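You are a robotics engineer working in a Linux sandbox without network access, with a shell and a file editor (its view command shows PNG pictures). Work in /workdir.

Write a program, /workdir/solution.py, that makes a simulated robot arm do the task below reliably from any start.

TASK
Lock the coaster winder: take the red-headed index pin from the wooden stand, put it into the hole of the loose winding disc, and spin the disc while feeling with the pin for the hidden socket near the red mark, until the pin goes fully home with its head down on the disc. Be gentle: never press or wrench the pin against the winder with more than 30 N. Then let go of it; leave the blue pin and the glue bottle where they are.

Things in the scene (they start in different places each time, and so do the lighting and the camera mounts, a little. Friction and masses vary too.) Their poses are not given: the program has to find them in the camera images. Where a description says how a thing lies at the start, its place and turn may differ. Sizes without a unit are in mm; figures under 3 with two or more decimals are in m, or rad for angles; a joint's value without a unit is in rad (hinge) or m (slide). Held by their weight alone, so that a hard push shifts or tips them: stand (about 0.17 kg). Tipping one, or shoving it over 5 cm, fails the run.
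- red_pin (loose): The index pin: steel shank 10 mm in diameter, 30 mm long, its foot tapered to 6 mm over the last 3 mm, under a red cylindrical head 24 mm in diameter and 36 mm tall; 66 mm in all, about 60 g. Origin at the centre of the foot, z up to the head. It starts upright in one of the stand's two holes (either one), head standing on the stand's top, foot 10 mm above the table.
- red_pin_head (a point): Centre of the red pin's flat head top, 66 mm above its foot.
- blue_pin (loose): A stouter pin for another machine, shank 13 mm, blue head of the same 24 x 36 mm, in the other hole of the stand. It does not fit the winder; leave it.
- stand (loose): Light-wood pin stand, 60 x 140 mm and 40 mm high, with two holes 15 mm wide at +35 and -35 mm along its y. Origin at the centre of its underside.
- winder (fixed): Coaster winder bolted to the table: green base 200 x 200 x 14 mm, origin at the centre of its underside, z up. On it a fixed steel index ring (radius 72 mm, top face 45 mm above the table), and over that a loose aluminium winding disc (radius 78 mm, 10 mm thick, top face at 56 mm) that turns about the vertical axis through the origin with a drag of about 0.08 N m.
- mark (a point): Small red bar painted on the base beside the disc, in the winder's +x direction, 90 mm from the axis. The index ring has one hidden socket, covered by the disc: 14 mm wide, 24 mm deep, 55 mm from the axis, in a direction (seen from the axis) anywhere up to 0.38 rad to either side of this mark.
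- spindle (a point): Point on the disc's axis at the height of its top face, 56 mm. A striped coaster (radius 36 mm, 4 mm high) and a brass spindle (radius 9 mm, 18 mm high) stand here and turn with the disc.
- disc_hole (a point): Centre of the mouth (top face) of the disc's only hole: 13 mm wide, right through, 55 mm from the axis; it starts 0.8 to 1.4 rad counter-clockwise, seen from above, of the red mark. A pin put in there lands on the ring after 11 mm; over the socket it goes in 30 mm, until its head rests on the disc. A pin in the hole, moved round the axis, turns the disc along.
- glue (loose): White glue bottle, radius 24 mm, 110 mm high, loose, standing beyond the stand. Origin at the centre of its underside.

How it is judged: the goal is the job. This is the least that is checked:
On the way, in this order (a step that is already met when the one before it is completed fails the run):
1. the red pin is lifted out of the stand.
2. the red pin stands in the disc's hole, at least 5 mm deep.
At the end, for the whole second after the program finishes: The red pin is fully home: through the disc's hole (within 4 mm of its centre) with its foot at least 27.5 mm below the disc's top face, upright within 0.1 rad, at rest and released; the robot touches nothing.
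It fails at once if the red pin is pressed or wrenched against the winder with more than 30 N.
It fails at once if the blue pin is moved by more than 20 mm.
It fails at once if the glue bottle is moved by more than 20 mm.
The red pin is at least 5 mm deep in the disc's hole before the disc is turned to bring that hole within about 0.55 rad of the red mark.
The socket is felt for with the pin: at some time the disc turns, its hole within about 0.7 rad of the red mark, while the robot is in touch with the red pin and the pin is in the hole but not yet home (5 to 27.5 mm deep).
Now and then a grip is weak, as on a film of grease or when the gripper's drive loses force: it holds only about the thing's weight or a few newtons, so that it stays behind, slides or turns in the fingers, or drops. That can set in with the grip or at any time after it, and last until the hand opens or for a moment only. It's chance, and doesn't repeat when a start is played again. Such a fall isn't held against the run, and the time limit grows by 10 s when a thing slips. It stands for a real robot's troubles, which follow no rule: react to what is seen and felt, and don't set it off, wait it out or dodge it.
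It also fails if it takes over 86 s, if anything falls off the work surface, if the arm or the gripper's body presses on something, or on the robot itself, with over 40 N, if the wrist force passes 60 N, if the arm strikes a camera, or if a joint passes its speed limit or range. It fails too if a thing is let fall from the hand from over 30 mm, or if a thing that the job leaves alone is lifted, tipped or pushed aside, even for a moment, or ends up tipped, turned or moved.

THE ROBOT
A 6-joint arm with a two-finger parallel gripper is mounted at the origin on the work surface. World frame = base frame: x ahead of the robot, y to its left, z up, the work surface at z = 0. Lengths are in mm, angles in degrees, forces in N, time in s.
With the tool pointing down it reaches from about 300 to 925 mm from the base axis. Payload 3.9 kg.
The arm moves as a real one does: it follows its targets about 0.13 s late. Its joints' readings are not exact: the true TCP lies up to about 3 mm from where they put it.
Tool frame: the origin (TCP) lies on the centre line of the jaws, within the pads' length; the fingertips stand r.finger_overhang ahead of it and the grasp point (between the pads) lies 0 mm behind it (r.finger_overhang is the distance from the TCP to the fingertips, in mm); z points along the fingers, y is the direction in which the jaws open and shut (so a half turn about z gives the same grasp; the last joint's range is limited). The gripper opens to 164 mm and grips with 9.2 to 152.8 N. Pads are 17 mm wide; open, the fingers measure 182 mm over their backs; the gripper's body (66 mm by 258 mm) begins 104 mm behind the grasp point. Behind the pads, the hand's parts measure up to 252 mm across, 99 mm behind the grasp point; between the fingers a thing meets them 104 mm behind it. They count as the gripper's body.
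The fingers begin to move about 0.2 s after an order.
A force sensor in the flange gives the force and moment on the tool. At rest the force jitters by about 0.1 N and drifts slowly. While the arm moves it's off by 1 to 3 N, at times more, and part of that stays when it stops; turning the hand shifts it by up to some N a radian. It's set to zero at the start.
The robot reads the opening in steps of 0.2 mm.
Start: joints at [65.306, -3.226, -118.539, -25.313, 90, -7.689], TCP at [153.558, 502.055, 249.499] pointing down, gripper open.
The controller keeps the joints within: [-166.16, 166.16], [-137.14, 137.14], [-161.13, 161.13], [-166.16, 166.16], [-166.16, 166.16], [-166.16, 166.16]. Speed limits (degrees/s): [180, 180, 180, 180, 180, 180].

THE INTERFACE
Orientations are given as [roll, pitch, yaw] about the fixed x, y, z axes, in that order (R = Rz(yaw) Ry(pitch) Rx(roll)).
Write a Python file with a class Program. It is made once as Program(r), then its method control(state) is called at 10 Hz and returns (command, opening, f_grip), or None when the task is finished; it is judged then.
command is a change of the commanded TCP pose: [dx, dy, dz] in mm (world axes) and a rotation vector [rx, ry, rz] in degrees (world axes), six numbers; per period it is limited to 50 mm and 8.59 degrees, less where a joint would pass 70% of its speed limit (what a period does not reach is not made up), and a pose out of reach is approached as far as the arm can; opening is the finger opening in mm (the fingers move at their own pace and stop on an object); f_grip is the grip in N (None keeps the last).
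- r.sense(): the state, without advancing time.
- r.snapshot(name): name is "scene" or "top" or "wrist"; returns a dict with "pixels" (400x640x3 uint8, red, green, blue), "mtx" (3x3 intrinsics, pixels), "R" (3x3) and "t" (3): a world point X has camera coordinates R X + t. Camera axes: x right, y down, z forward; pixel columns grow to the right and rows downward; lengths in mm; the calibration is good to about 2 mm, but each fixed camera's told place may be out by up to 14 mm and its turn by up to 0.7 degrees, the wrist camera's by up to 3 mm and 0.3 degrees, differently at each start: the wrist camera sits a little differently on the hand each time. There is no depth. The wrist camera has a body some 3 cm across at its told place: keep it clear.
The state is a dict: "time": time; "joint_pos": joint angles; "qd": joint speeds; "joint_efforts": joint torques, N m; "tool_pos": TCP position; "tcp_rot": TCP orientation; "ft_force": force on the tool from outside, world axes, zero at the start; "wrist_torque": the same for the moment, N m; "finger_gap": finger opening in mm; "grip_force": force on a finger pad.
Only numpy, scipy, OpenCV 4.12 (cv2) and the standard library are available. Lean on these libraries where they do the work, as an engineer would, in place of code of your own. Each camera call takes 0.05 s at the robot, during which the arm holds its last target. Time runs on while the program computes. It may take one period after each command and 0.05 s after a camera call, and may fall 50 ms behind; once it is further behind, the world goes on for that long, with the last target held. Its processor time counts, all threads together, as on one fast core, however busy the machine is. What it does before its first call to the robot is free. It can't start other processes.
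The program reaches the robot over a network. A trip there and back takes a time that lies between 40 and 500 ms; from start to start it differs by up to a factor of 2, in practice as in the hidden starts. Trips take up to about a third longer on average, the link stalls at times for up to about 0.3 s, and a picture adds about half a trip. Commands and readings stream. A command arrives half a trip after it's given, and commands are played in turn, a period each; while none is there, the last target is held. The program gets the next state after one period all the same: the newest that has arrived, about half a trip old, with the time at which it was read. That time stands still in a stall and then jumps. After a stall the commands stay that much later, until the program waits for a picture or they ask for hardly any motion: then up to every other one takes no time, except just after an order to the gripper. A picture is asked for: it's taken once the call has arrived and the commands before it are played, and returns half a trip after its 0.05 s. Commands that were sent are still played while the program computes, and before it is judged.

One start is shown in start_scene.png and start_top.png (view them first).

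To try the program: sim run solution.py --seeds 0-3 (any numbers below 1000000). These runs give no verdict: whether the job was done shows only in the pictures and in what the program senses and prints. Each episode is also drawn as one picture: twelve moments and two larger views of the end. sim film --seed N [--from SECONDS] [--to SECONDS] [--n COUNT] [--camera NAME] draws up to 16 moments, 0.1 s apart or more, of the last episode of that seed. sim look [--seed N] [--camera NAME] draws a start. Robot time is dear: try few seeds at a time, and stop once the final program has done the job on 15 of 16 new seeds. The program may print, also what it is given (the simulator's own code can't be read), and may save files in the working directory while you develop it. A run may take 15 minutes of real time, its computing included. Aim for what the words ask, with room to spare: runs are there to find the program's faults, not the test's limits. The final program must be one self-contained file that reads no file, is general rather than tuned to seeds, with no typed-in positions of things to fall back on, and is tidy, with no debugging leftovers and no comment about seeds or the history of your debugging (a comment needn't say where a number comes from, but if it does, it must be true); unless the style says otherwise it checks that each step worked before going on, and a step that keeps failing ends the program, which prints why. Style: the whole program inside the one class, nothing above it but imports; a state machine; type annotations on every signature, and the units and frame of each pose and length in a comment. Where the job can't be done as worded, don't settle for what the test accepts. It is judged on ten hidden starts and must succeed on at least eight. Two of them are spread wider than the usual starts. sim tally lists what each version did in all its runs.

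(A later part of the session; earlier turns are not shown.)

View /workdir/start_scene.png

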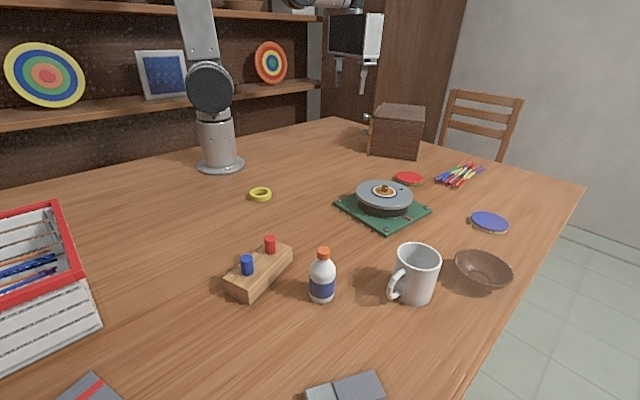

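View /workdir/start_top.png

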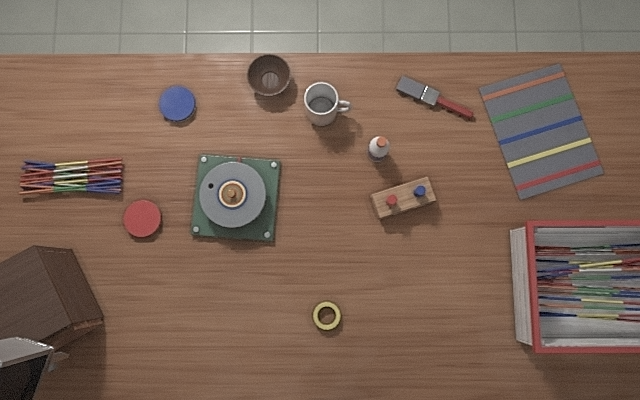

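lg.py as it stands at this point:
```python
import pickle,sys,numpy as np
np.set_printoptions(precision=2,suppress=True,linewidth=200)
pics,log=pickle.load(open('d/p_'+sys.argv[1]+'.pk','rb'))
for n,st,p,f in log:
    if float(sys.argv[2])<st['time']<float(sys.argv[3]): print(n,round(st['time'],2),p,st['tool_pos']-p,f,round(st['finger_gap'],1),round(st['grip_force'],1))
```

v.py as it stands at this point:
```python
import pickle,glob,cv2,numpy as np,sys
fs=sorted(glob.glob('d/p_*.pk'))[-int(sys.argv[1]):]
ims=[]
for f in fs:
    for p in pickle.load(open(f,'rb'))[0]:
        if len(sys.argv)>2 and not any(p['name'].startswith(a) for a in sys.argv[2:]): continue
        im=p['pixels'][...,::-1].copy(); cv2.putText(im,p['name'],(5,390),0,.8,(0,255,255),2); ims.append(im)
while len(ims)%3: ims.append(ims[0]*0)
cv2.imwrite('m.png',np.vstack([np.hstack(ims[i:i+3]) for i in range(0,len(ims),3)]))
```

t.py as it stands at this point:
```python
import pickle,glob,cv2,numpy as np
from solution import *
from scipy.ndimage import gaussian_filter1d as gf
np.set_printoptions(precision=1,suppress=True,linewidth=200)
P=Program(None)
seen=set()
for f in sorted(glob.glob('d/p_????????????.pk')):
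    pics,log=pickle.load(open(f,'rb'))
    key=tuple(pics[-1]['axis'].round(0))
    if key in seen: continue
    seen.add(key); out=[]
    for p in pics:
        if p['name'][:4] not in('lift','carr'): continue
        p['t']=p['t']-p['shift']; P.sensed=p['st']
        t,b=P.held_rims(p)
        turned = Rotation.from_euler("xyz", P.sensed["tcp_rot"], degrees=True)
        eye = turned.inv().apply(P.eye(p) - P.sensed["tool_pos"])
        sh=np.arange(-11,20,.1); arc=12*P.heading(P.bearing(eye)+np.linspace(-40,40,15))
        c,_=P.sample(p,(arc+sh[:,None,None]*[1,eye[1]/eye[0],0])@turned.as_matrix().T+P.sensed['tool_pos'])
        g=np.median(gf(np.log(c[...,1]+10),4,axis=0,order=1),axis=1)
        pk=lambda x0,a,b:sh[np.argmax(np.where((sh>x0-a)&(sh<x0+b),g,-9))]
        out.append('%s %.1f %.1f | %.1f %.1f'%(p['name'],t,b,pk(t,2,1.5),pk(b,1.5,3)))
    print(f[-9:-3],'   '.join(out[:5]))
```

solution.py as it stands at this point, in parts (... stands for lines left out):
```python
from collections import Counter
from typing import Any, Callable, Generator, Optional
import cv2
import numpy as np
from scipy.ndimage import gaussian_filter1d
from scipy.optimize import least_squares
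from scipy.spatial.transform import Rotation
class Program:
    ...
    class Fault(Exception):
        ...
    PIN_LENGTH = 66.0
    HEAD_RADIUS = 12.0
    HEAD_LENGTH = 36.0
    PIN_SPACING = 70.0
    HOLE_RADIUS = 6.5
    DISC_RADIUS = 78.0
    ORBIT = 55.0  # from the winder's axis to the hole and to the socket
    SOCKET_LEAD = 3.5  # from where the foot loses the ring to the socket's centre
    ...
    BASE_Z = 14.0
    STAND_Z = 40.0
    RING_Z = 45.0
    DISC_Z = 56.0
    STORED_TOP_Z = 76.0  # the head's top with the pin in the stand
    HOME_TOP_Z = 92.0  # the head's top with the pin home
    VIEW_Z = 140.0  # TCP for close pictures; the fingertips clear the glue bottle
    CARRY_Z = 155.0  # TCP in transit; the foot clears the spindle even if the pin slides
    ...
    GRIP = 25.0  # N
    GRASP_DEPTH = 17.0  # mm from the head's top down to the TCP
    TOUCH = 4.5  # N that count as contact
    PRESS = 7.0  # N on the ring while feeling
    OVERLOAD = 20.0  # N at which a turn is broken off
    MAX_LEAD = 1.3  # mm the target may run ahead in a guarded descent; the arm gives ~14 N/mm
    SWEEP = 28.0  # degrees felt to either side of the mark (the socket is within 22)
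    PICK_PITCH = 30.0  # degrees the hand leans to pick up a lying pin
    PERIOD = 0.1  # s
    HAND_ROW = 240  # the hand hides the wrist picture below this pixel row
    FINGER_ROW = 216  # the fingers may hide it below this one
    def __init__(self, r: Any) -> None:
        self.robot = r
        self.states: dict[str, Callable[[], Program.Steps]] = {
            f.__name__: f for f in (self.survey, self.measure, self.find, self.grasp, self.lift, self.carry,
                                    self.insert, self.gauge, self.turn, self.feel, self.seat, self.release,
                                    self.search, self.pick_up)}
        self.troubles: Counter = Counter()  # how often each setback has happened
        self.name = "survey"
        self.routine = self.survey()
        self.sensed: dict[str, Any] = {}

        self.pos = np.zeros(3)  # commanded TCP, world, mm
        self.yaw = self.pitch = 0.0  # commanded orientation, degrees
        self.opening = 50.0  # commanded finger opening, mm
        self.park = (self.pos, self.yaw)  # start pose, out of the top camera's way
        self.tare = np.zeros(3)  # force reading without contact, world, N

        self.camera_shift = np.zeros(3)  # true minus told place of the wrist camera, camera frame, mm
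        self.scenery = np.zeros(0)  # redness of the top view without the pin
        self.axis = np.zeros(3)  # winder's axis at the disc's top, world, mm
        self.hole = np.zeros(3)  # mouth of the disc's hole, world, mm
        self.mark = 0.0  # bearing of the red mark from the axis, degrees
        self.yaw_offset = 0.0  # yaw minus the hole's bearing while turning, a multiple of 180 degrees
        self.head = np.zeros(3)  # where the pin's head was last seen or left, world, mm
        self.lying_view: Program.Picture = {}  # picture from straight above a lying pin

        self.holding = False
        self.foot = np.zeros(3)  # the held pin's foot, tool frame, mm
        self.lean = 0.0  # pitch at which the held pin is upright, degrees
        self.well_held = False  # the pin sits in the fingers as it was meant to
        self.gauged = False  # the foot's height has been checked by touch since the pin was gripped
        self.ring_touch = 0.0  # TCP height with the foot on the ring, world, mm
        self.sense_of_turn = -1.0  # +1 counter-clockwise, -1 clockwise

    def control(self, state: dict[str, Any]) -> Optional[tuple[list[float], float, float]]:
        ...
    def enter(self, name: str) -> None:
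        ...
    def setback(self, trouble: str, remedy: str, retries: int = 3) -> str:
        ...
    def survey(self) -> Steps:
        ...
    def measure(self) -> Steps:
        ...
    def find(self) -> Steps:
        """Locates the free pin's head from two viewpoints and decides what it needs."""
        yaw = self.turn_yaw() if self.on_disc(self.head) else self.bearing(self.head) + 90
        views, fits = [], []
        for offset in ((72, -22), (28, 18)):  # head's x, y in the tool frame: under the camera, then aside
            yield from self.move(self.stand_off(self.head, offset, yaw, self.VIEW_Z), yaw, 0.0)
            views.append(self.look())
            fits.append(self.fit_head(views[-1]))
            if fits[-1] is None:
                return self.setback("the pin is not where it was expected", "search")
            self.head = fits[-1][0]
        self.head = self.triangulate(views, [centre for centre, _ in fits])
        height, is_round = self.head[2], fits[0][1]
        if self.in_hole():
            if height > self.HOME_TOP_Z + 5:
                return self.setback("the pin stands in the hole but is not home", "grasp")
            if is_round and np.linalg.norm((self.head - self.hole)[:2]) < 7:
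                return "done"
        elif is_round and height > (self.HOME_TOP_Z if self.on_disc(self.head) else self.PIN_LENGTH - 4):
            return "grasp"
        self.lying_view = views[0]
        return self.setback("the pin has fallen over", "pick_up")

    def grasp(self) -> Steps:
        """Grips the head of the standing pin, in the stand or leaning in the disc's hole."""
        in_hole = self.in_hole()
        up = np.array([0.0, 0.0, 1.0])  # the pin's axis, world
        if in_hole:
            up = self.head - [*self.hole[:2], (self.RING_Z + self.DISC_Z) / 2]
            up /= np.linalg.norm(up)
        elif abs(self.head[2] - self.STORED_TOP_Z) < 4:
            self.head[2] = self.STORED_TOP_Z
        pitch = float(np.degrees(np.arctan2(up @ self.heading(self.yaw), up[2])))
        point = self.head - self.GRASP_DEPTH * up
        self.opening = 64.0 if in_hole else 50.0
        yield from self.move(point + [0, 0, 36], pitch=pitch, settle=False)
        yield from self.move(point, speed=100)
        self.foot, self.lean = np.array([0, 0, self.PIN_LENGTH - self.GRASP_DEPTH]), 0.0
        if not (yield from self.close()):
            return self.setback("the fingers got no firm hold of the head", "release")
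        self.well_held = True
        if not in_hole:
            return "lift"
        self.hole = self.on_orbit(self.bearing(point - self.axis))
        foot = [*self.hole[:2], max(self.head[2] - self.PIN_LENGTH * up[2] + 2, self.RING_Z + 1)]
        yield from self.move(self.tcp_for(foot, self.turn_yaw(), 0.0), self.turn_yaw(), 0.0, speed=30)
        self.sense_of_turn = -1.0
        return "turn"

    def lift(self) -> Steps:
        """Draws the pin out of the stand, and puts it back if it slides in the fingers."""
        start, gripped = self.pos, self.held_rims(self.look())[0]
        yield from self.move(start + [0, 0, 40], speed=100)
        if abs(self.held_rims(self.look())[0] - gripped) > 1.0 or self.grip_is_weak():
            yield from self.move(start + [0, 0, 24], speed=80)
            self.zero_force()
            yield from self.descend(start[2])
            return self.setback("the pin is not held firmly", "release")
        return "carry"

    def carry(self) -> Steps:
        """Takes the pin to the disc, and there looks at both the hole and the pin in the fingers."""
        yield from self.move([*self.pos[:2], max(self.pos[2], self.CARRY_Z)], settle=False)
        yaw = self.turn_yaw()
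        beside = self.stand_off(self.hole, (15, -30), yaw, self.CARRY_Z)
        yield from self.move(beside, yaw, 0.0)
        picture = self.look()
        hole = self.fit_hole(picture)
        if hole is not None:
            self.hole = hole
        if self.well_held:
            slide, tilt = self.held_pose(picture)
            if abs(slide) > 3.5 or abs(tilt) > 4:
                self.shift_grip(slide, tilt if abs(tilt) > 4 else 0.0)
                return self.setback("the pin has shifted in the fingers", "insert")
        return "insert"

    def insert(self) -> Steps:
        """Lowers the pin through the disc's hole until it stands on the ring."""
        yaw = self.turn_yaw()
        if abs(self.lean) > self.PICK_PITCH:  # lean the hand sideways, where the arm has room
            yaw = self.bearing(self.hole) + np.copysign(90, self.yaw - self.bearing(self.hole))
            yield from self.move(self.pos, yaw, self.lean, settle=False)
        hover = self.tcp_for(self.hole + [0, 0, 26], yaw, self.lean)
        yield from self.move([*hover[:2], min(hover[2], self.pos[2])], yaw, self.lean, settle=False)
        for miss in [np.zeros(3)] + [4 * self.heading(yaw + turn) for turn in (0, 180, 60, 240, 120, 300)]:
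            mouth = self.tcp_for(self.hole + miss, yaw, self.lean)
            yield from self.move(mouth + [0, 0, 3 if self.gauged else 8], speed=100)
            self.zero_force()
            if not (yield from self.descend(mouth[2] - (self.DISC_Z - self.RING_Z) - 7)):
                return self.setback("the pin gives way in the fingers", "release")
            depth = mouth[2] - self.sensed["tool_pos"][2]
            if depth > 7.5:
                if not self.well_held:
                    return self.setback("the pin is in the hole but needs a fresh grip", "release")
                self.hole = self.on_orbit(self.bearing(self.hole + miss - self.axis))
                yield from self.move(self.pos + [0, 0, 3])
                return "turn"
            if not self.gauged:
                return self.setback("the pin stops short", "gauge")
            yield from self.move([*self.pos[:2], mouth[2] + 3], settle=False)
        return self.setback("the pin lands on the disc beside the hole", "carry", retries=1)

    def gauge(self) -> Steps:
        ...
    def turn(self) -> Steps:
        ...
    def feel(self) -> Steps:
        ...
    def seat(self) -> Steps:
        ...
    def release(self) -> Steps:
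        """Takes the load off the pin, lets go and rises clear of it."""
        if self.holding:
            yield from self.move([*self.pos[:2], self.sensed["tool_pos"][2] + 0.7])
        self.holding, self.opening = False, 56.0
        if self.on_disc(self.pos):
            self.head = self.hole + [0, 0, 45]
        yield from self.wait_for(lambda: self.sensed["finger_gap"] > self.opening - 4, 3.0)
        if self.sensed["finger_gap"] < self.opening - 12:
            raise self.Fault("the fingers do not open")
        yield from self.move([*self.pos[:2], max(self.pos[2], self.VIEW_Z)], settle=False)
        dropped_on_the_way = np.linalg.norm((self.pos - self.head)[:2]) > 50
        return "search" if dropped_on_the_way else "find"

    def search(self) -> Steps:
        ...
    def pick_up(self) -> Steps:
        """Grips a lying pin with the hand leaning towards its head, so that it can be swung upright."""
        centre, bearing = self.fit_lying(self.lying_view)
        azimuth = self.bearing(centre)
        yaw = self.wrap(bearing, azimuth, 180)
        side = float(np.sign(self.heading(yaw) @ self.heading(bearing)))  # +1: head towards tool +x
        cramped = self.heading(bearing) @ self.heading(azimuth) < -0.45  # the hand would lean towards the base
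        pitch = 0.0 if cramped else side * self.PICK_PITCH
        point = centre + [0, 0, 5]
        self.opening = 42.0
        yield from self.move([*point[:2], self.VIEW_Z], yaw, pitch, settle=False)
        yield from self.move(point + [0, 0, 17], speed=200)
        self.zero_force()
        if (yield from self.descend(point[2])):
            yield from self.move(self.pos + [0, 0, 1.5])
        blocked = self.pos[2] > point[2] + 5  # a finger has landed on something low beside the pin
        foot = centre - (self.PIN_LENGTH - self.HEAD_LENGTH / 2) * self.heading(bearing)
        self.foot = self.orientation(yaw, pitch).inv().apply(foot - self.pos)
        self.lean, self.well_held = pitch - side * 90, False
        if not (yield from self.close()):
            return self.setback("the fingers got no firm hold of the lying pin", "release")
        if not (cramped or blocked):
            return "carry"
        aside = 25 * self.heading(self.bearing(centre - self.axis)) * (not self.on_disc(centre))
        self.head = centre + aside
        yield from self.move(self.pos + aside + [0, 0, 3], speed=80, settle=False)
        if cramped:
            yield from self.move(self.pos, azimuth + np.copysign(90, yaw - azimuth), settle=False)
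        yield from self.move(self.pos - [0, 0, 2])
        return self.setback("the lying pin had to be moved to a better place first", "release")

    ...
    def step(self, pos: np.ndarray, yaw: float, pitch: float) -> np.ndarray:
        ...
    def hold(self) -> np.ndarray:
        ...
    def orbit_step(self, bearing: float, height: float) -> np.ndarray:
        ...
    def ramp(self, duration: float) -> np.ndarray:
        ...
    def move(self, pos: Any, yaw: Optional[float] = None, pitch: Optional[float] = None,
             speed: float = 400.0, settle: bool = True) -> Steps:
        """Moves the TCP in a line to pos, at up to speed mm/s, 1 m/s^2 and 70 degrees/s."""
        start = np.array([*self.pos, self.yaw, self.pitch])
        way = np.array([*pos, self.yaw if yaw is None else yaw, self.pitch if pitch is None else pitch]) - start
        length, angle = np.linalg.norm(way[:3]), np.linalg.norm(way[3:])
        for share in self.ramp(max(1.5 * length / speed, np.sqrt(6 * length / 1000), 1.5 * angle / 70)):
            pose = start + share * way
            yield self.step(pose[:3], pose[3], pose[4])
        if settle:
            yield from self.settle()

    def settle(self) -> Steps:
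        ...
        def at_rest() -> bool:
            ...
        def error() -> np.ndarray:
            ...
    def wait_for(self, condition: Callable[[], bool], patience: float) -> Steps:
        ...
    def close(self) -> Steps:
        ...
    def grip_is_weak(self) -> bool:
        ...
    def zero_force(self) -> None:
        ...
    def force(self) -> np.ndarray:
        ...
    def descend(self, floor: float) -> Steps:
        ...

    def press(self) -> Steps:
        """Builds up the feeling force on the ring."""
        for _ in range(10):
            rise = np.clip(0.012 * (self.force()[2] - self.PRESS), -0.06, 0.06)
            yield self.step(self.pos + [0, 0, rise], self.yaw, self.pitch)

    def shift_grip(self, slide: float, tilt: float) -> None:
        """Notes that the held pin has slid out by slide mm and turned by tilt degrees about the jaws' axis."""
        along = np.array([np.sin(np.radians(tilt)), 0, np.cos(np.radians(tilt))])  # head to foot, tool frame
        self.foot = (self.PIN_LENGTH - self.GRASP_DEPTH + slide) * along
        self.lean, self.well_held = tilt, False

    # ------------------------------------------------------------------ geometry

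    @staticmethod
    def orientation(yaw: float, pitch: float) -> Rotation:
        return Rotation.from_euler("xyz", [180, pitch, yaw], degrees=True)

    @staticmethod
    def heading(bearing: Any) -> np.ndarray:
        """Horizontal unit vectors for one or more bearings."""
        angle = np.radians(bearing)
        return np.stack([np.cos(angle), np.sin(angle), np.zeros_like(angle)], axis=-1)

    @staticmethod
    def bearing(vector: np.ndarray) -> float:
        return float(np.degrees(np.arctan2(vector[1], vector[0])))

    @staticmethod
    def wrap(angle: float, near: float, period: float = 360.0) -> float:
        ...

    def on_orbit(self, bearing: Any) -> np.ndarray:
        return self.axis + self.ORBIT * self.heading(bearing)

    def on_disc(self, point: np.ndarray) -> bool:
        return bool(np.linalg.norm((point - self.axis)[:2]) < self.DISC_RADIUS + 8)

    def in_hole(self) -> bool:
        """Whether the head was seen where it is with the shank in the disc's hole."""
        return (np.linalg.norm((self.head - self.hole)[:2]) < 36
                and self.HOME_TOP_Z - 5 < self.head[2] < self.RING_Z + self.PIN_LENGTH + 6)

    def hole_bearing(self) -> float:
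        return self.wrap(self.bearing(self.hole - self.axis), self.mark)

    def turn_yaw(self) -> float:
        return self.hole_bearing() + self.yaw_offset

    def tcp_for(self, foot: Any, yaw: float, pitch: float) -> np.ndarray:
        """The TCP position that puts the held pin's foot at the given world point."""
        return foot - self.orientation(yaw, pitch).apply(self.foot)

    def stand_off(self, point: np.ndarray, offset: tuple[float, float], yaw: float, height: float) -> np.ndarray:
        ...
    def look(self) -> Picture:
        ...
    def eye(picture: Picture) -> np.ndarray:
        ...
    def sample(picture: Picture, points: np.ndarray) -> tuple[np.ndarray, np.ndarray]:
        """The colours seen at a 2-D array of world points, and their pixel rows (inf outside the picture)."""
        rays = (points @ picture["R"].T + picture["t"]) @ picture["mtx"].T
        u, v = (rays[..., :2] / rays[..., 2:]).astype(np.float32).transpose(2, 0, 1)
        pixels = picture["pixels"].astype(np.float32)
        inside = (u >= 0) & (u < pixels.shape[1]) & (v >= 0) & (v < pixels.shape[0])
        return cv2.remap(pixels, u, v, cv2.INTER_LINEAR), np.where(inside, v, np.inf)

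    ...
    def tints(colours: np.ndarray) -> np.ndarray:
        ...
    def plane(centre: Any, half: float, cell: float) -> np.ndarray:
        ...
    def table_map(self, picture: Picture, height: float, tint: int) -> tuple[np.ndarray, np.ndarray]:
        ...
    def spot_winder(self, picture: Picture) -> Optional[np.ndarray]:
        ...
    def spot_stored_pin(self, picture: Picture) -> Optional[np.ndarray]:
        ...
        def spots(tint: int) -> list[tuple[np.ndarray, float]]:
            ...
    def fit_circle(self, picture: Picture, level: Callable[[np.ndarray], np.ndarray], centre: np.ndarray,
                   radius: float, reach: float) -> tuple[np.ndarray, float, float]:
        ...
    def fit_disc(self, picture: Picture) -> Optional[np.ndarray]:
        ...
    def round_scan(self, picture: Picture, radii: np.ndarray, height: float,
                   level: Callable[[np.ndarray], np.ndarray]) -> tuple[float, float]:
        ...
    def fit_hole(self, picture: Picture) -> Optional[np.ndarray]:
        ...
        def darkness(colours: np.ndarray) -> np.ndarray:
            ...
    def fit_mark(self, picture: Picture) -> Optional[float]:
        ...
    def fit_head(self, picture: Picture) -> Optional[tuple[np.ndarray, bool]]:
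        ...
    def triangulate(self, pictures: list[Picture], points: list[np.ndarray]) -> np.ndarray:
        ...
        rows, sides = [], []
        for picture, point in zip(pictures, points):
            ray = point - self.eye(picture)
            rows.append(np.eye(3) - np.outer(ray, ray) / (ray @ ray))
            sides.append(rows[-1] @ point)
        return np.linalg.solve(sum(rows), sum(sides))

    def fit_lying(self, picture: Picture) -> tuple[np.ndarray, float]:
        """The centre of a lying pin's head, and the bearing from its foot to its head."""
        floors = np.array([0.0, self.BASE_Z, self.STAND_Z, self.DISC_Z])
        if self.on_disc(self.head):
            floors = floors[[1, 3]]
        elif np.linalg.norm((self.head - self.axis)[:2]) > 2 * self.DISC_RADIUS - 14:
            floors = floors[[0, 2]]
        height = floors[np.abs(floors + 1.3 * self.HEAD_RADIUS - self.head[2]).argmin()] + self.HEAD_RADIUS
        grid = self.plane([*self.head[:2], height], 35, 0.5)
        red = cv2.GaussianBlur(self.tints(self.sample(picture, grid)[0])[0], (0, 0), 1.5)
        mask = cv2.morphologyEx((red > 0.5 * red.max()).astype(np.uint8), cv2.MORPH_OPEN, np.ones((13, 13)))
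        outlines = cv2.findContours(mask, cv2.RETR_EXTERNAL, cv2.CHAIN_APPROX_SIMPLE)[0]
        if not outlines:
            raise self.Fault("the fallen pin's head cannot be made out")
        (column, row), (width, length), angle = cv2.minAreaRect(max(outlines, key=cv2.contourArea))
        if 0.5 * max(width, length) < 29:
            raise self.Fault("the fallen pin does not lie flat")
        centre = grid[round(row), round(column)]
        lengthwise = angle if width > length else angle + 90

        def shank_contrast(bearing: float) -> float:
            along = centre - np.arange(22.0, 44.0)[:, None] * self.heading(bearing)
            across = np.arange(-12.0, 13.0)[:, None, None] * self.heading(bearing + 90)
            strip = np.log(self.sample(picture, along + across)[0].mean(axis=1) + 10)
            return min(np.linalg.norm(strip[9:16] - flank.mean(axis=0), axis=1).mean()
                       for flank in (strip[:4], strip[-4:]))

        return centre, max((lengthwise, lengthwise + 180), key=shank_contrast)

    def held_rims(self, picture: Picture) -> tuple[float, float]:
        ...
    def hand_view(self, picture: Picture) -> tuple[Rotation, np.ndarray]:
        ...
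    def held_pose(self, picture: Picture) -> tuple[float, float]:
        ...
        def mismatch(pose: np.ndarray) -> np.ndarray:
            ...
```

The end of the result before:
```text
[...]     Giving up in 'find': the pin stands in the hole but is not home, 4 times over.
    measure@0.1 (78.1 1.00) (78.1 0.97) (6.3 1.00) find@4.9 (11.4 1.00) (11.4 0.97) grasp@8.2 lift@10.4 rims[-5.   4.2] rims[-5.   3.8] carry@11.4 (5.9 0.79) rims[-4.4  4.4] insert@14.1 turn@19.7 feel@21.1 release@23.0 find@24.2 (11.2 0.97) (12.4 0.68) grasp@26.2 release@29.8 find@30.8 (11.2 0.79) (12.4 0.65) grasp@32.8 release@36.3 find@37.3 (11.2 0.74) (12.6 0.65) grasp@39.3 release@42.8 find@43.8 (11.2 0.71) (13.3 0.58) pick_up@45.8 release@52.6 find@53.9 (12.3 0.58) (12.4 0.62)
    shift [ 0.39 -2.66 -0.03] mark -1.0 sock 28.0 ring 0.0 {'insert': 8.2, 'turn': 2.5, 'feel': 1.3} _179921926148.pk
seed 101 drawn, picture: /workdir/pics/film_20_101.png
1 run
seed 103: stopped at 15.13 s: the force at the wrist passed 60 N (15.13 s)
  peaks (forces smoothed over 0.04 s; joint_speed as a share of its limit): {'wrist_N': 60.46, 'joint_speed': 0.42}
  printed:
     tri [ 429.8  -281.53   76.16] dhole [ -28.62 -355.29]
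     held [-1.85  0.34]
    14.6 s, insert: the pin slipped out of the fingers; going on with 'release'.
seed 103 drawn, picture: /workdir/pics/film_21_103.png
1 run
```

```bash
cd /workdir; python3 lg.py 179921926148 27.5 30.3; python3 v.py 1 find2 find3; sim film --seed 103 --from 14.2 --to 15.2 --n 8 --camera wrist;  sim film --seed 101 --from 21 --to 30 --n 12 --camera wrist
```

View /workdir/pics/part_2_103.png

View /workdir/pics/part_3_101.png

```text
grasp 27.56 [631.94 241.7   83.21] [-0.27 -0.07  1.96] [ 0.26 -0.13 -0.69] 64.0 0.0
grasp 27.66 [631.94 241.7   83.21] [-0.19 -0.05  0.28] [ 0.13 -0.26  0.19] 64.0 0.0
grasp 27.76 [631.94 241.7   83.21] [-0.03 -0.02  0.1 ] [ 0.43 -0.61  0.44] 64.0 0.0
grasp 27.86 [631.94 241.7   83.21] [-0.05 -0.01  0.05] [ 0.38 -0.6   0.45] 64.0 0.0
grasp 27.96 [631.94 241.7   83.21] [-0.09 -0.04 -0.02] [ 0.39 -0.57  0.15] 64.0 0.0
grasp 28.06 [631.94 241.7   83.21] [-0.11 -0.05 -0.06] [ 0.46 -0.56  0.42] 59.9 0.0
grasp 28.16 [631.94 241.7   83.21] [-0.11 -0.05 -0.06] [ 0.52 -0.45  0.41] 46.7 0.0
grasp 28.26 [631.94 241.7   83.21] [-0.09  0.34  0.01] [ 0.22 -0.03  3.18] 35.6 25.0
grasp 28.36 [631.94 241.7   83.21] [-0.08  0.35  0.02] [-0.21  0.69  3.06] 35.6 25.0
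grasp 28.46 [631.94 241.7   83.21] [-0.1   0.34  0.  ] [0.08 0.83 2.97] 35.6 25.0
grasp 28.56 [631.94 241.7   83.21] [-0.09  0.35  0.02] [0.01 1.13 2.89] 35.6 25.0
grasp 28.66 [631.94 241.7   83.21] [-0.04  0.23  0.05] [0.17 0.89 2.55] 35.6 25.0
grasp 28.76 [631.94 241.7   83.21] [-0.06  0.2   0.01] [0.15 0.88 2.91] 35.6 25.0
grasp 28.86 [631.94 241.7   83.21] [-0.05  0.11 -0.02] [-0.2   1.02  2.57] 35.6 25.0
grasp 28.96 [631.94 241.7   83.21] [-0.01  0.04  0.03] [-0.2   1.03  2.75] 35.6 25.0
grasp 29.06 [631.94 241.7   83.21] [-0.02  0.03 -0.03] [-0.25  1.18  2.69] 35.6 25.0
grasp 29.16 [631.94 241.7   83.21] [-0.07  0.01 -0.02] [-0.1   0.91  3.33] 35.6 25.0
grasp 29.26 [631.94 241.7   83.21] [-0.05 -0.02 -0.03] [-0.3   1.07  3.43] 35.6 25.0
grasp 29.36 [631.94 241.7   83.21] [-0.06 -0.05 -0.02] [-0.19  1.03  3.65] 35.6 25.0
grasp 29.46 [631.94 241.7   83.21] [-0.05 -0.01 -0.02] [-0.32  1.25  3.66] 35.6 25.0
grasp 29.56 [631.94 241.7   83.21] [-0.08 -0.01 -0.03] [-0.35  0.9   3.51] 35.6 25.0
grasp 29.66 [631.94 241.7   83.21] [-0.04 -0.02  0.02] [-0.14  1.1   3.46] 35.6 25.0
release 29.76 [631.94 241.7   83.21] [-0.08 -0.04 -0.07] [-0.27  1.11  3.9 ] 35.6 25.0
release 29.86 [631.94 241.7   83.21] [-0.05 -0.06 -0.04] [-0.51  1.08  3.78] 35.6 25.0
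release 29.96 [631.94 241.7   83.21] [-0.09 -0.05 -0.07] [-0.55  1.25  3.73] 35.6 25.0
release 30.06 [631.94 241.7   83.21] [-0.13 -0.46 -0.24] [ 0.34 -0.76  0.45] 39.7 0.0
release 30.16 [631.94 241.7   87.42] [-0.4  -0.65 -4.87] [ 0.27 -0.66  0.2 ] 52.1 0.0
release 30.26 [631.94 241.7   97.93] [ -0.45  -0.67 -15.41] [ 0.75 -0.33  0.96] 55.6 0.0
picture: /workdir/pics/part_2_103.png
picture: /workdir/pics/part_3_101.png
```

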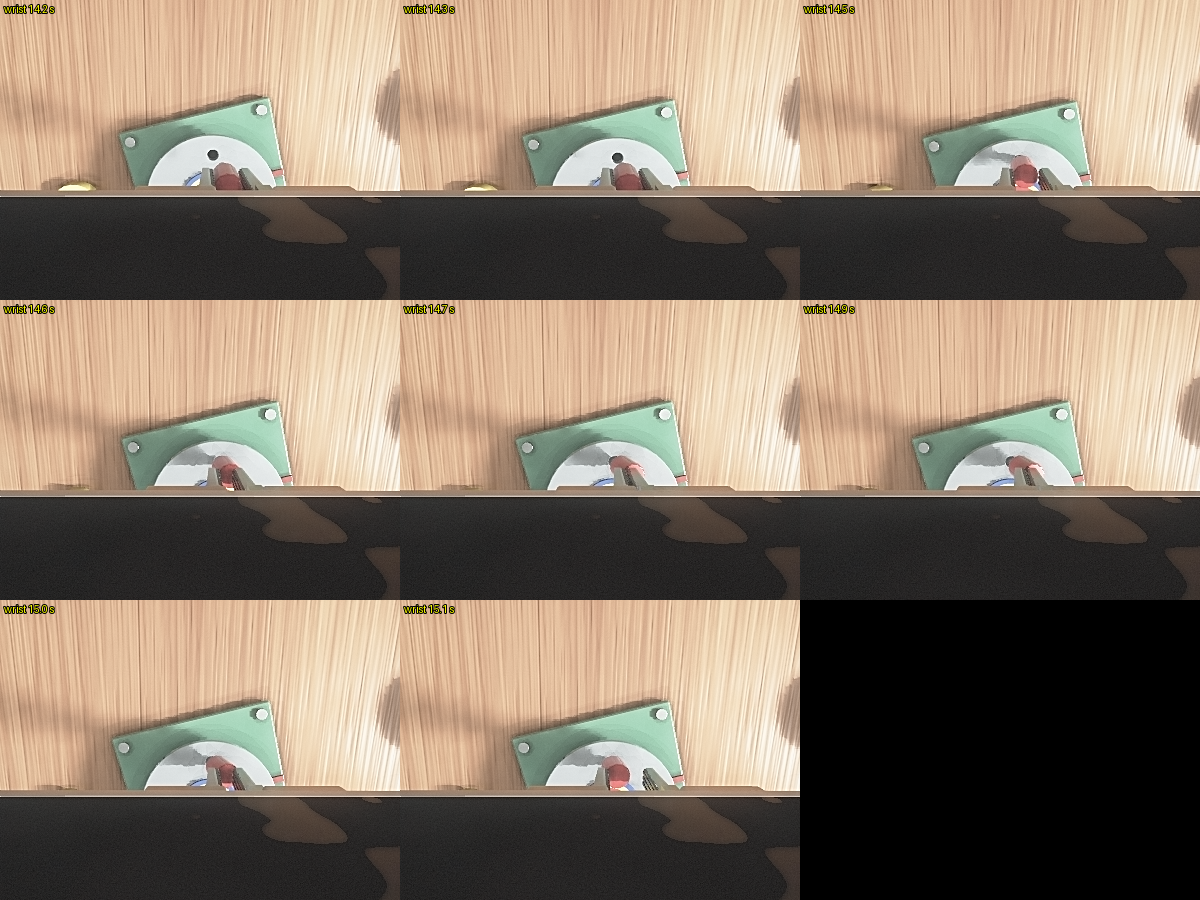

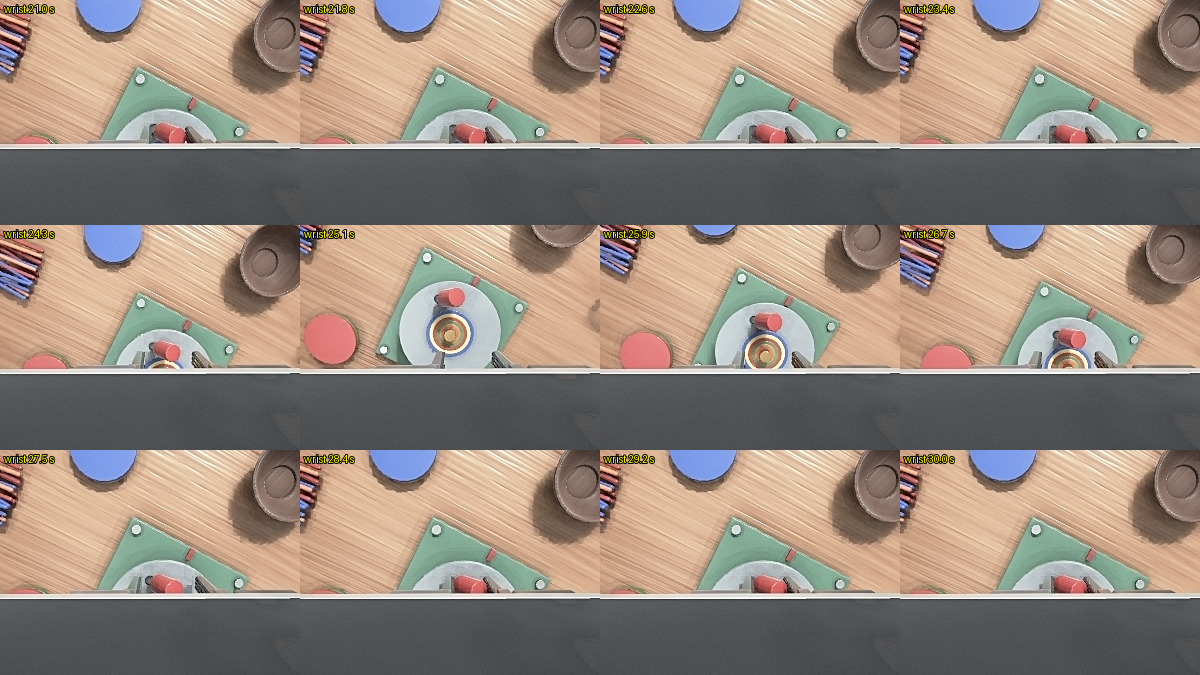

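```bash
cd /workdir; cat > ed.py <<'E'
s=open('solution.py').read()
def rep(a,b):
    global s
    assert s.count(a)==1,a
    s=s.replace(a,b)
def between(a,b,new):
    global s
    i=s.index(a); j=s.index(b,i); s=s[:i]+new+s[j:]
def save(): open('solution.py','w').write(s)
E
python3 - <<'E'
from ed import *
between("        if self.in_hole():\n","        self.lying_view",'''        self.up = np.array([0.0, 0.0, 1.0])
        if self.in_hole():
            self.hole, self.up = self.fit_leaning(views)
            if is_round and height < self.HOME_TOP_Z + 5 and self.slant(self.up) < 10:
                return "done"
            return self.setback("the pin stands in the hole but is not home", "grasp", retries=4)
        if is_round and height > (self.HOME_TOP_Z if self.on_disc(self.head) else self.PIN_LENGTH - 4):
            return "grasp"
''')
between("    def grasp(","    def lift(",'''    def grasp(self) -> Steps:
        """Grips the head of the standing pin; one that leans in the disc's hole is then set upright."""
        in_hole = self.in_hole()
        if not in_hole and abs(self.head[2] - self.STORED_TOP_Z) < 4:
            self.head[2] = self.STORED_TOP_Z
        point = self.head - self.GRASP_DEPTH * self.up
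        yaw = self.yaw
        if self.slant(self.up) > 7:  # too much for the jaws to squeeze upright: take it by its flanks
            yaw = self.wrap(self.bearing(self.up), self.bearing(point), 180)
        tilt = float(np.degrees(np.arctan2(self.up @ self.heading(yaw), self.up[2])))
        pitch = 0.0 if abs(tilt) > 7 and self.cramped(point, self.bearing(self.up)) else tilt
        self.opening = 50.0
        yield from self.move(point + [0, 0, 40], yaw, pitch, settle=False)
        yield from self.move(point, speed=100)
        if not (yield from self.close()):
            return self.setback("the fingers got no firm hold of the head", "release")
        self.note_grip(0.0, pitch - tilt)
        self.well_held = pitch == tilt
        if not in_hole:
            return "lift"
        foot_z = max(self.head[2] - self.PIN_LENGTH * self.up[2] + 1.5, self.RING_Z + 1)
        yield from self.move(self.pos + 1.5 * self.up, settle=False)
        yield from self.move(self.tcp_for([*self.hole[:2], foot_z], yaw, self.lean), yaw, self.lean, speed=30)
        if not self.well_held:
            self.zero_force()
            yield from self.descend(self.pos[2] - 6)
            return self.setback("the pin is upright again but needs a fresh grip", "release")
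        yield from self.move(self.pos, self.turn_yaw())
        self.sense_of_turn = -1.0
        return "turn"

''')
rep("self.shift_grip(slide, tilt if abs(tilt) > 4 else 0.0)","self.note_grip(slide, tilt if abs(tilt) > 4 else 0.0)\n                self.well_held = False")
rep("def shift_grip(","def note_grip(")
rep("        self.lean, self.well_held = tilt, False\n","        self.lean = tilt\n")
rep("Notes that the held pin has slid out by slide mm and turned by tilt degrees about the jaws' axis.","Notes how the pin sits: slid out by slide mm, turned by tilt degrees about the jaws' axis.")
rep('''start + [0, 0, 24], speed=80)
            self.zero_force()
            yield from self.descend(start[2])''','''start + [0, 0, 31], speed=80)
            self.zero_force()
            yield from self.descend(start[2] + 8)''')
between("        hover = self.tcp_for(","            self.zero_force()\n            if not (yield from self.descend(mouth",'''        above = self.tcp_for(self.hole, yaw, self.lean)
        yield from self.move([*above[:2], self.pos[2]], yaw, self.lean, settle=False)
        for miss in [np.zeros(3)] + [4 * self.heading(yaw + turn) for turn in (0, 180, 60, 240, 120, 300)]:
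            mouth = self.tcp_for(self.hole + miss, yaw, self.lean)
            # Unguarded, the fingertips stay above the head of a pin that has dropped into the hole.
            yield from self.move(mouth + [0, 0, 3 if self.gauged else 21], speed=100)
''')
rep('''            yield from self.move([*self.pos[:2], self.sensed["tool_pos"][2] + 0.7])
''','''            yield from self.move([*self.pos[:2], self.sensed["tool_pos"][2] + 0.7])
        else:
            yield self.step(np.array([*self.pos[:2], max(self.pos[2], self.sensed["tool_pos"][2]) + 3]),
                            self.yaw, self.pitch)
''')
rep("        cramped = self.heading(bearing) @ self.heading(azimuth) < -0.45  # the hand would lean towards the base\n","        cramped = self.cramped(centre, bearing)\n")
between("    def in_hole(","    def hole_bearing(",'''    def in_hole(self) -> bool:
        """Whether the head was seen where it can be with the shank in the disc's hole."""
        return (abs(np.linalg.norm((self.head - self.axis)[:2]) - self.ORBIT) < 42
                and self.HOME_TOP_Z - 5 < self.head[2] < self.RING_Z + self.PIN_LENGTH + 6)

    def cramped(self, point: np.ndarray, bearing: float) -> bool:
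        """Whether a hand at point, leaning towards bearing, would fold the arm against its base."""
        return self.heading(bearing) @ self.heading(self.bearing(point)) < -0.4

''')
rep('''    @staticmethod
    def wrap(''','''    @staticmethod
    def slant(direction: np.ndarray) -> float:
        """A direction's angle from the vertical, degrees."""
        return float(np.degrees(np.arctan2(np.linalg.norm(direction[:2]), direction[2])))

    @staticmethod
    def wrap(''')
rep("        self.lying_view: Program","        self.up = np.array([0.0, 0.0, 1.0])  # the free pin's axis, foot to head, world\n        self.lying_view: Program")
between("        \"\"\"Moves the TCP in a line","        if settle:",'''        """Moves the TCP to pos, at up to speed mm/s, 1 m/s^2 and 70 degrees/s.

        The foot of a held pin goes in a straight line; with an empty hand the TCP does.
        """
        tip = self.foot if self.holding else np.zeros(3)  # tool frame
        yaw, pitch = self.yaw if yaw is None else yaw, self.pitch if pitch is None else pitch
        start = np.array([*(self.pos + self.orientation(self.yaw, self.pitch).apply(tip)), self.yaw, self.pitch])
        way = np.array([*(pos + self.orientation(yaw, pitch).apply(tip)), yaw, pitch]) - start
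        length, angle = np.linalg.norm(pos - self.pos), np.linalg.norm(way[3:])
        for share in self.ramp(max(1.5 * length / speed, np.sqrt(6 * length / 1000), 1.5 * angle / 70)):
            pose = start + share * way
            yield self.step(pose[:3] - self.orientation(*pose[3:]).apply(tip), *pose[3:])
''')
rep('''    @staticmethod
    def sample(picture: Picture, points''','''    @staticmethod
    def project(picture: Picture, points: np.ndarray) -> np.ndarray:
        """Pixel column and row of world points."""
        rays = (points @ picture["R"].T + picture["t"]) @ picture["mtx"].T
        return (rays[..., :2] / rays[..., 2:]).astype(np.float32)

    def sample(self, picture: Picture, points''')
rep('''        rays = (points @ picture["R"].T + picture["t"]) @ picture["mtx"].T
        u, v = (rays[..., :2] / rays[..., 2:]).astype(np.float32).transpose(2, 0, 1)
''','''        u, v = self.project(picture, points).transpose(2, 0, 1)
''')
rep("    def fit_lying(",'''    def fit_leaning(self, pictures: list[Picture]) -> tuple[np.ndarray, np.ndarray]:
        """The hole's mouth and the pin's axis: the place on the orbit that best explains the red outline."""
        reds = [np.clip(self.tints(p["pixels"].astype(np.float32))[0] - 0.06, -0.08, 0.08) for p in pictures]

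        def axis_from(bearing: float) -> np.ndarray:
            up = self.head - self.on_orbit(bearing) + [0, 0, (self.DISC_Z - self.RING_Z) / 2]
            return up / np.linalg.norm(up)

        def overlap(bearing: float) -> float:
            up = axis_from(bearing)
            rim = np.cross(up, self.heading(np.arange(0.0, 360.0, 15.0)))
            rim = self.head + (self.HEAD_RADIUS - 0.5) * rim / np.linalg.norm(rim, axis=1, keepdims=True)
            total = 0.0
            for picture, red in zip(pictures, reds):
                hull = cv2.convexHull(self.project(picture, np.vstack([rim, rim - self.HEAD_LENGTH * up])))
                mask = cv2.fillConvexPoly(np.zeros(red.shape, np.uint8), np.int32(16 * hull), 1, shift=4)
                total += cv2.mean(red, mask)[0] * cv2.countNonZero(mask)
            return total

        bearing = max(self.bearing(self.head - self.axis) + np.arange(-44.0, 45.0, 2.0), key=overlap)
        return self.on_orbit(bearing), axis_from(bearing)

    def fit_lying(''')
import ed; ed.save()
E
cat > t.py <<'E'
import pickle,glob,cv2,numpy as np,time
from solution import *
np.set_printoptions(precision=1,suppress=True,linewidth=200)
P=Program(None); ims=[]
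for f in sorted(glob.glob('d/p_????????????.pk')):
    pics,log=pickle.load(open(f,'rb'))
    fs=[p for p in pics if p['name'][:4]=='find']
    for p in fs: p['t']=p['t']-p['shift']
    for a,b in zip(fs,fs[1:]):
        if not 0<b['st']['time']-a['st']['time']<1.7: continue
        P.axis=a['axis']; fits=[]
        for p in (a,b):
            P.head=p['head']; fits.append(P.fit_head(p))
        if None in fits: continue
        P.head=P.triangulate([a,b],[x[0] for x in fits])
        if not P.in_hole(): continue
        t=time.process_time();h,u=P.fit_leaning([a,b]); print(f[-9:-3],a['name'],P.head,round(P.slant(u),1),round(P.bearing(u)),'footz',round(P.head[2]-66*u[2],1),round(time.process_time()-t,3))
        if P.head[2]>95 or P.slant(u)>8:
            r=[]
            for p in (a,b):
                c=P.project(p,P.head).astype(int); im=cv2.resize(p['pixels'][c[1]-45:c[1]+45,c[0]-55:c[0]+55,::-1],None,fx=3,fy=3,interpolation=cv2.INTER_CUBIC)
                for X in (P.head,h,P.head-36*u): cv2.circle(im,tuple(((P.project(p,X)-c+[55.5,45.5])*3).astype(int)),3,(0,255,0),-1)
                r.append(im)
            ims.append(np.vstack(r))
cv2.imwrite('m.png',np.hstack(ims[:6]))
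E
python3 t.py
```

View /workdir/m.png

```text
848295 find32 [525.1 317.2  90.9] 0.3 -167 footz 24.9 0.046
848450 find32 [544.9 103.3  91.8] 0.5 161 footz 25.8 0.055
848654 find34 [615.4  42.2  91.7] 2.7 -140 footz 25.8 0.044
861561 find40 [536.9 155.1 109.3] 1.9 116 footz 43.3 0.039
861561 find57 [545.4 103.2  92.5] 0.1 -19 footz 26.5 0.038
867105 find32 [525.3 316.4  91.5] 0.2 -168 footz 25.5 0.026
876327 find35 [614.6  42.2  91. ] 3.1 -157 footz 25.1 0.032
881672 find32 [632.5 238.3  90. ] 5.6 116 footz 24.3 0.036
882218 find35 [626.2  60.7  94.5] 2.5 -130 footz 28.6 0.026
883832 find39 [507.6 209.7  92.8] 0.9 161 footz 26.8 0.037
887950 find35 [632.  143.5  90.6] 1.7 161 footz 24.6 0.039
889362 find41 [609.7 157.9  91.5] 0.9 163 footz 25.5 0.036
917320 find31 [631.7 181.2 106.6] 2.1 134 footz 40.6 0.03
917320 find51 [632.1 143.6  91. ] 1.5 161 footz 25.0 0.032
926148 find25 [632.9 239.5 100. ] 23.0 -59 footz 39.3 0.031
926148 find32 [633.8 236.4  98.8] 25.3 -62 footz 39.1 0.03
926148 find38 [634.3 234.5  98.1] 25.7 -64 footz 38.6 0.03
926148 find45 [634.4 232.4  94. ] 27.7 -67 footz 35.5 0.031
926148 find56 [632.1 235.1  99.1] 26.6 -66 footz 40.1 0.03
```

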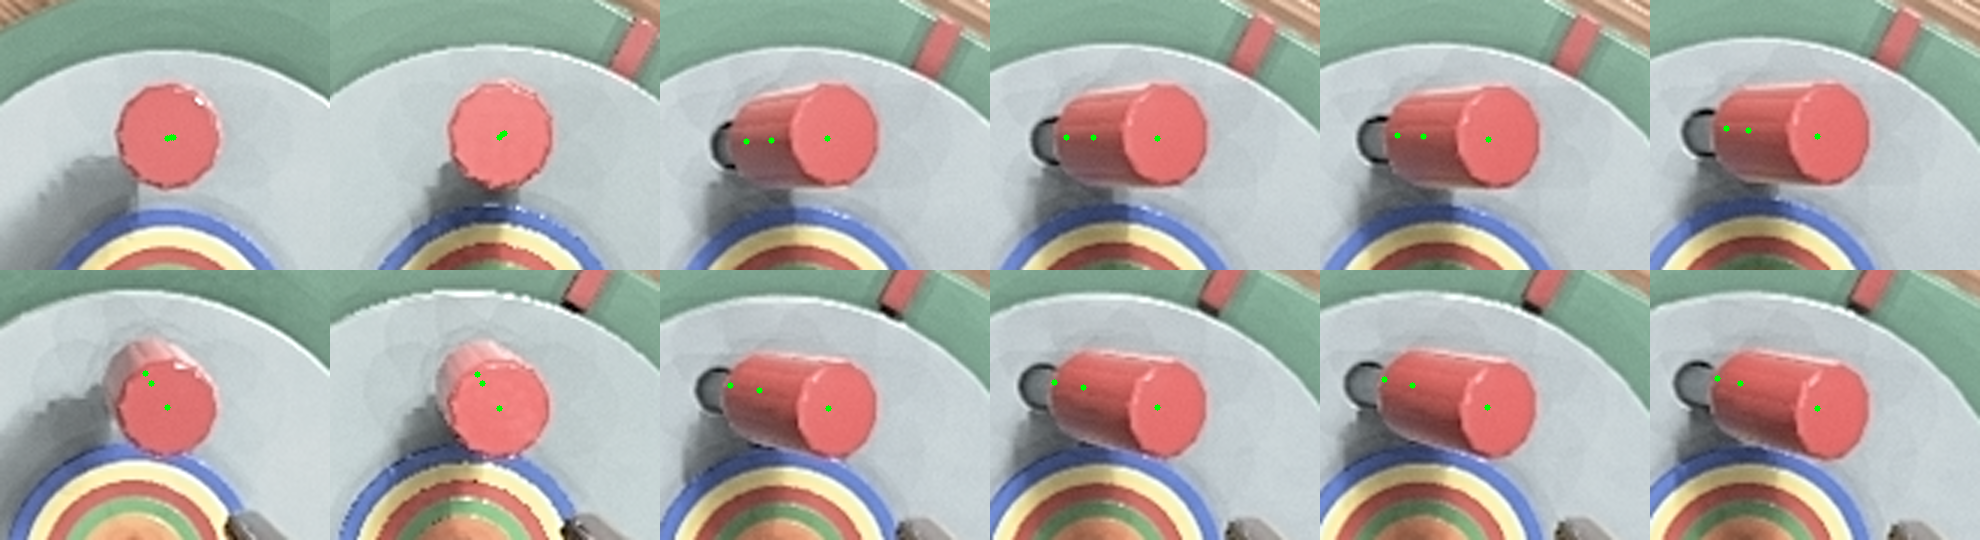

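```bash
cd /workdir; cat > t2.py <<'E'
import pickle,glob,cv2,numpy as np,time
from solution import *
np.set_printoptions(precision=1,suppress=True,linewidth=200)
P=Program(None)
def refine(views,head,up=np.array([0,0,1.]),lum=True):
    sp=P.heading(np.arange(0,360.,6)); sp=np.cross(np.cross(up,sp),up); sp/=np.linalg.norm(sp,axis=1,keepdims=True)
    for it in range(2):
        rays=[];eyes=[]
        for p in views:
            e=P.eye(p); v=(e-head); 
            rr=12+np.linspace(-2.5,2.5,41)
            pts=head+sp[:,None]*rr[:,None]
            c,_=P.sample(p,pts)
            lv=-c[...,1] if lum else P.tints(c)[0]
            g=lv[:,:-4]-lv[:,4:]
            k=(abs(g) if lum else g).argmax(1)+2
            ok=(sp@v/np.linalg.norm(v)<0.03)&(k>2)&(k<38)
            q=pts[np.arange(len(sp)),k][ok]; rays.append(q-e); eyes.append(np.tile(e,(len(q),1)))
        rays=np.vstack(rays);eyes=np.vstack(eyes)
        def res(x):
            q=eyes+rays*(((x[:3]-eyes)@up)/(rays@up))[:,None]
            return np.linalg.norm(q-x[:3],axis=1)-x[3]
        s=least_squares(res,[*head,11.7],loss='cauchy',f_scale=.3); head=s.x[:3]
    return s.x
for f in sorted(glob.glob('d/p_????????????.pk')):
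    pics,log=pickle.load(open(f,'rb'))
    fs=[p for p in pics if p['name'][:4]=='find']
    for p in fs: p['t']=p['t']-p['shift']
    if f[-9:-3] in('890943','891359','891709','892005','892278'): continue
    for a,b in zip(fs,fs[1:]):
        if not 0<b['st']['time']-a['st']['time']<1.7: continue
        P.axis=a['axis']; fits=[]
        for p in (a,b):
            P.head=p['head']; fits.append(P.fit_head(p))
        if None in fits: continue
        P.head=P.triangulate([a,b],[x[0] for x in fits])
        up=P.fit_leaning([a,b])[1] if P.in_hole() else np.array([0,0,1.])
        print(f[-9:-3],a['name'],P.head,refine([a,b],P.head,up),refine([a,b],P.head,up,False))
E
python3 t2.py
```

```text
848295 find7 [ 458.4 -199.4   74.9] [ 458.5 -199.4   75.4   11.6] [ 458.5 -199.3   75.4   11.4]
848295 find32 [525.1 317.2  90.9] [525.4 317.1  92.3  11.4] [525.  317.1  90.9  11.7]
848450 find7 [ 461.6 -324.9   75. ] [ 461.6 -324.9   76.1   11.4] [ 461.6 -324.9   75.    11.3]
848450 find32 [544.9 103.3  91.8] [545.1 103.   90.   11.5] [544.9 103.   90.   11.5]
848654 find7 [ 537.  -384.2   74.6] [ 536.9 -384.1   75.5   11.6] [ 537.  -384.1   75.1   11.5]
848654 find34 [615.4  42.2  91.7] [616.2  42.   91.4  11.4] [615.4  42.1  93.6  11.6]
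861561 find7 [ 461.6 -325.    75. ] [ 461.6 -324.9   75.5   11.5] [ 461.7 -324.9   75.7   11.3]
861561 find21 [459.2   1.4  12.8] [459.9   1.7  24.2  11.7] [459.3   2.1  16.7  11.9]
861561 find40 [536.9 155.1 109.3] [536.8 155.3 110.   11.5] [536.9 155.2 109.9  11.4]
861561 find57 [545.4 103.2  92.5] [546.  102.8  93.5  11.1] [545.4 102.8  90.6  11.5]
867105 find7 [ 458.4 -199.4   74.9] [ 458.5 -199.4   75.4   11.6] [ 458.5 -199.3   75.4   11.4]
867105 find32 [525.3 316.4  91.5] [525.8 316.2  92.4  11.3] [525.3 316.3  91.   11.7]
876327 find8 [ 537.  -384.2   74.6] [ 536.9 -384.1   75.8   11.5] [ 537.  -384.2   75.1   11.4]
876327 find35 [614.6  42.2  91. ] [615.9  42.   93.   11.4] [614.4  42.2  92.6  11.6]
881672 find7 [ 546.2 -197.7   74.4] [ 546.2 -197.8   74.5   11.6] [ 546.2 -197.7   74.3   11.4]
881672 find32 [632.5 238.3  90. ] [633.4 239.   97.2  10.7] [632.5 238.1  87.   12.1]
882218 find7 [ 544.1 -300.2   74.1] [ 544.3 -300.2   74.8   11.5] [ 544.2 -300.2   73.6   11.5]
882218 find35 [626.2  60.7  94.5] [627.   61.   92.1  11.5] [626.3  60.5  95.7  11.3]
883832 find7 [ 494.4 -196.8   75.4] [ 494.3 -196.9   75.5   11.6] [ 494.4 -196.8   75.7   11.3]
883832 find13 [ 493.9 -196.6   74.9] [ 493.9 -196.6   74.6   11.6] [ 494.  -196.6   75.2   11.4]
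883832 find39 [507.6 209.7  92.8] [507.8 209.5  91.1  11.6] [507.5 209.6  94.7  11.4]
887950 find7 [ 587.  -244.6   76. ] [ 587.3 -245.1   76.5   11.1] [ 587.  -244.4   76.6   11.6]
887950 find35 [632.  143.5  90.6] [632.8 143.4  93.2  11.3] [631.7 143.5  90.8  11.8]
889362 find7 [ 533.  -279.7   75. ] [ 533.1 -279.8   75.    11.6] [ 533.1 -279.9   74.4   11.4]
889362 find13 [ 532.9 -279.6   74.4] [ 532.9 -279.5   74.8   11.6] [ 532.9 -279.5   75.2   11.4]
889362 find41 [609.7 157.9  91.5] [610.5 157.7  93.6  11.2] [609.8 157.8  90.3  11.8]
890568 find7 [ 429.9 -281.5   75.9] [ 429.9 -281.5   75.1   11.6] [ 430.  -281.6   76.8   11.2]
917320 find7 [ 587.  -244.6   76. ] [ 587.3 -245.1   76.5   11.1] [ 587.  -244.4   76.6   11.6]
917320 find31 [631.7 181.2 106.6] [632.1 181.1 107.1  11.6] [631.7 181.1 105.3  11.9]
917320 find51 [632.1 143.6  91. ] [633.  143.3  92.3  11.4] [632.  143.5  91.5  11.8]
926148 find7 [ 546.2 -197.7   74.2] [ 546.2 -197.8   74.3   11.6] [ 546.2 -197.7   74.3   11.4]
926148 find25 [632.9 239.5 100. ] [633.7 238.9 105.3  11.6] [633.6 239.1 105.5  11.6]
926148 find32 [633.8 236.4  98.8] [634.5 235.6 104.8  11.6] [634.5 235.9 105.4  11.7]
926148 find38 [634.3 234.5  98.1] [635.  233.6 104.2  11.7] [635.1 233.7 104.6  11.6]
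926148 find45 [634.4 232.4  94. ] [635.6 231.1 103.9  11.5] [635.6 231.3 103.9  11.5]
926148 find56 [632.1 235.1  99.1] [633.2 233.  102.2  11.7] [633.1 233.3 102.7  11.8]
```

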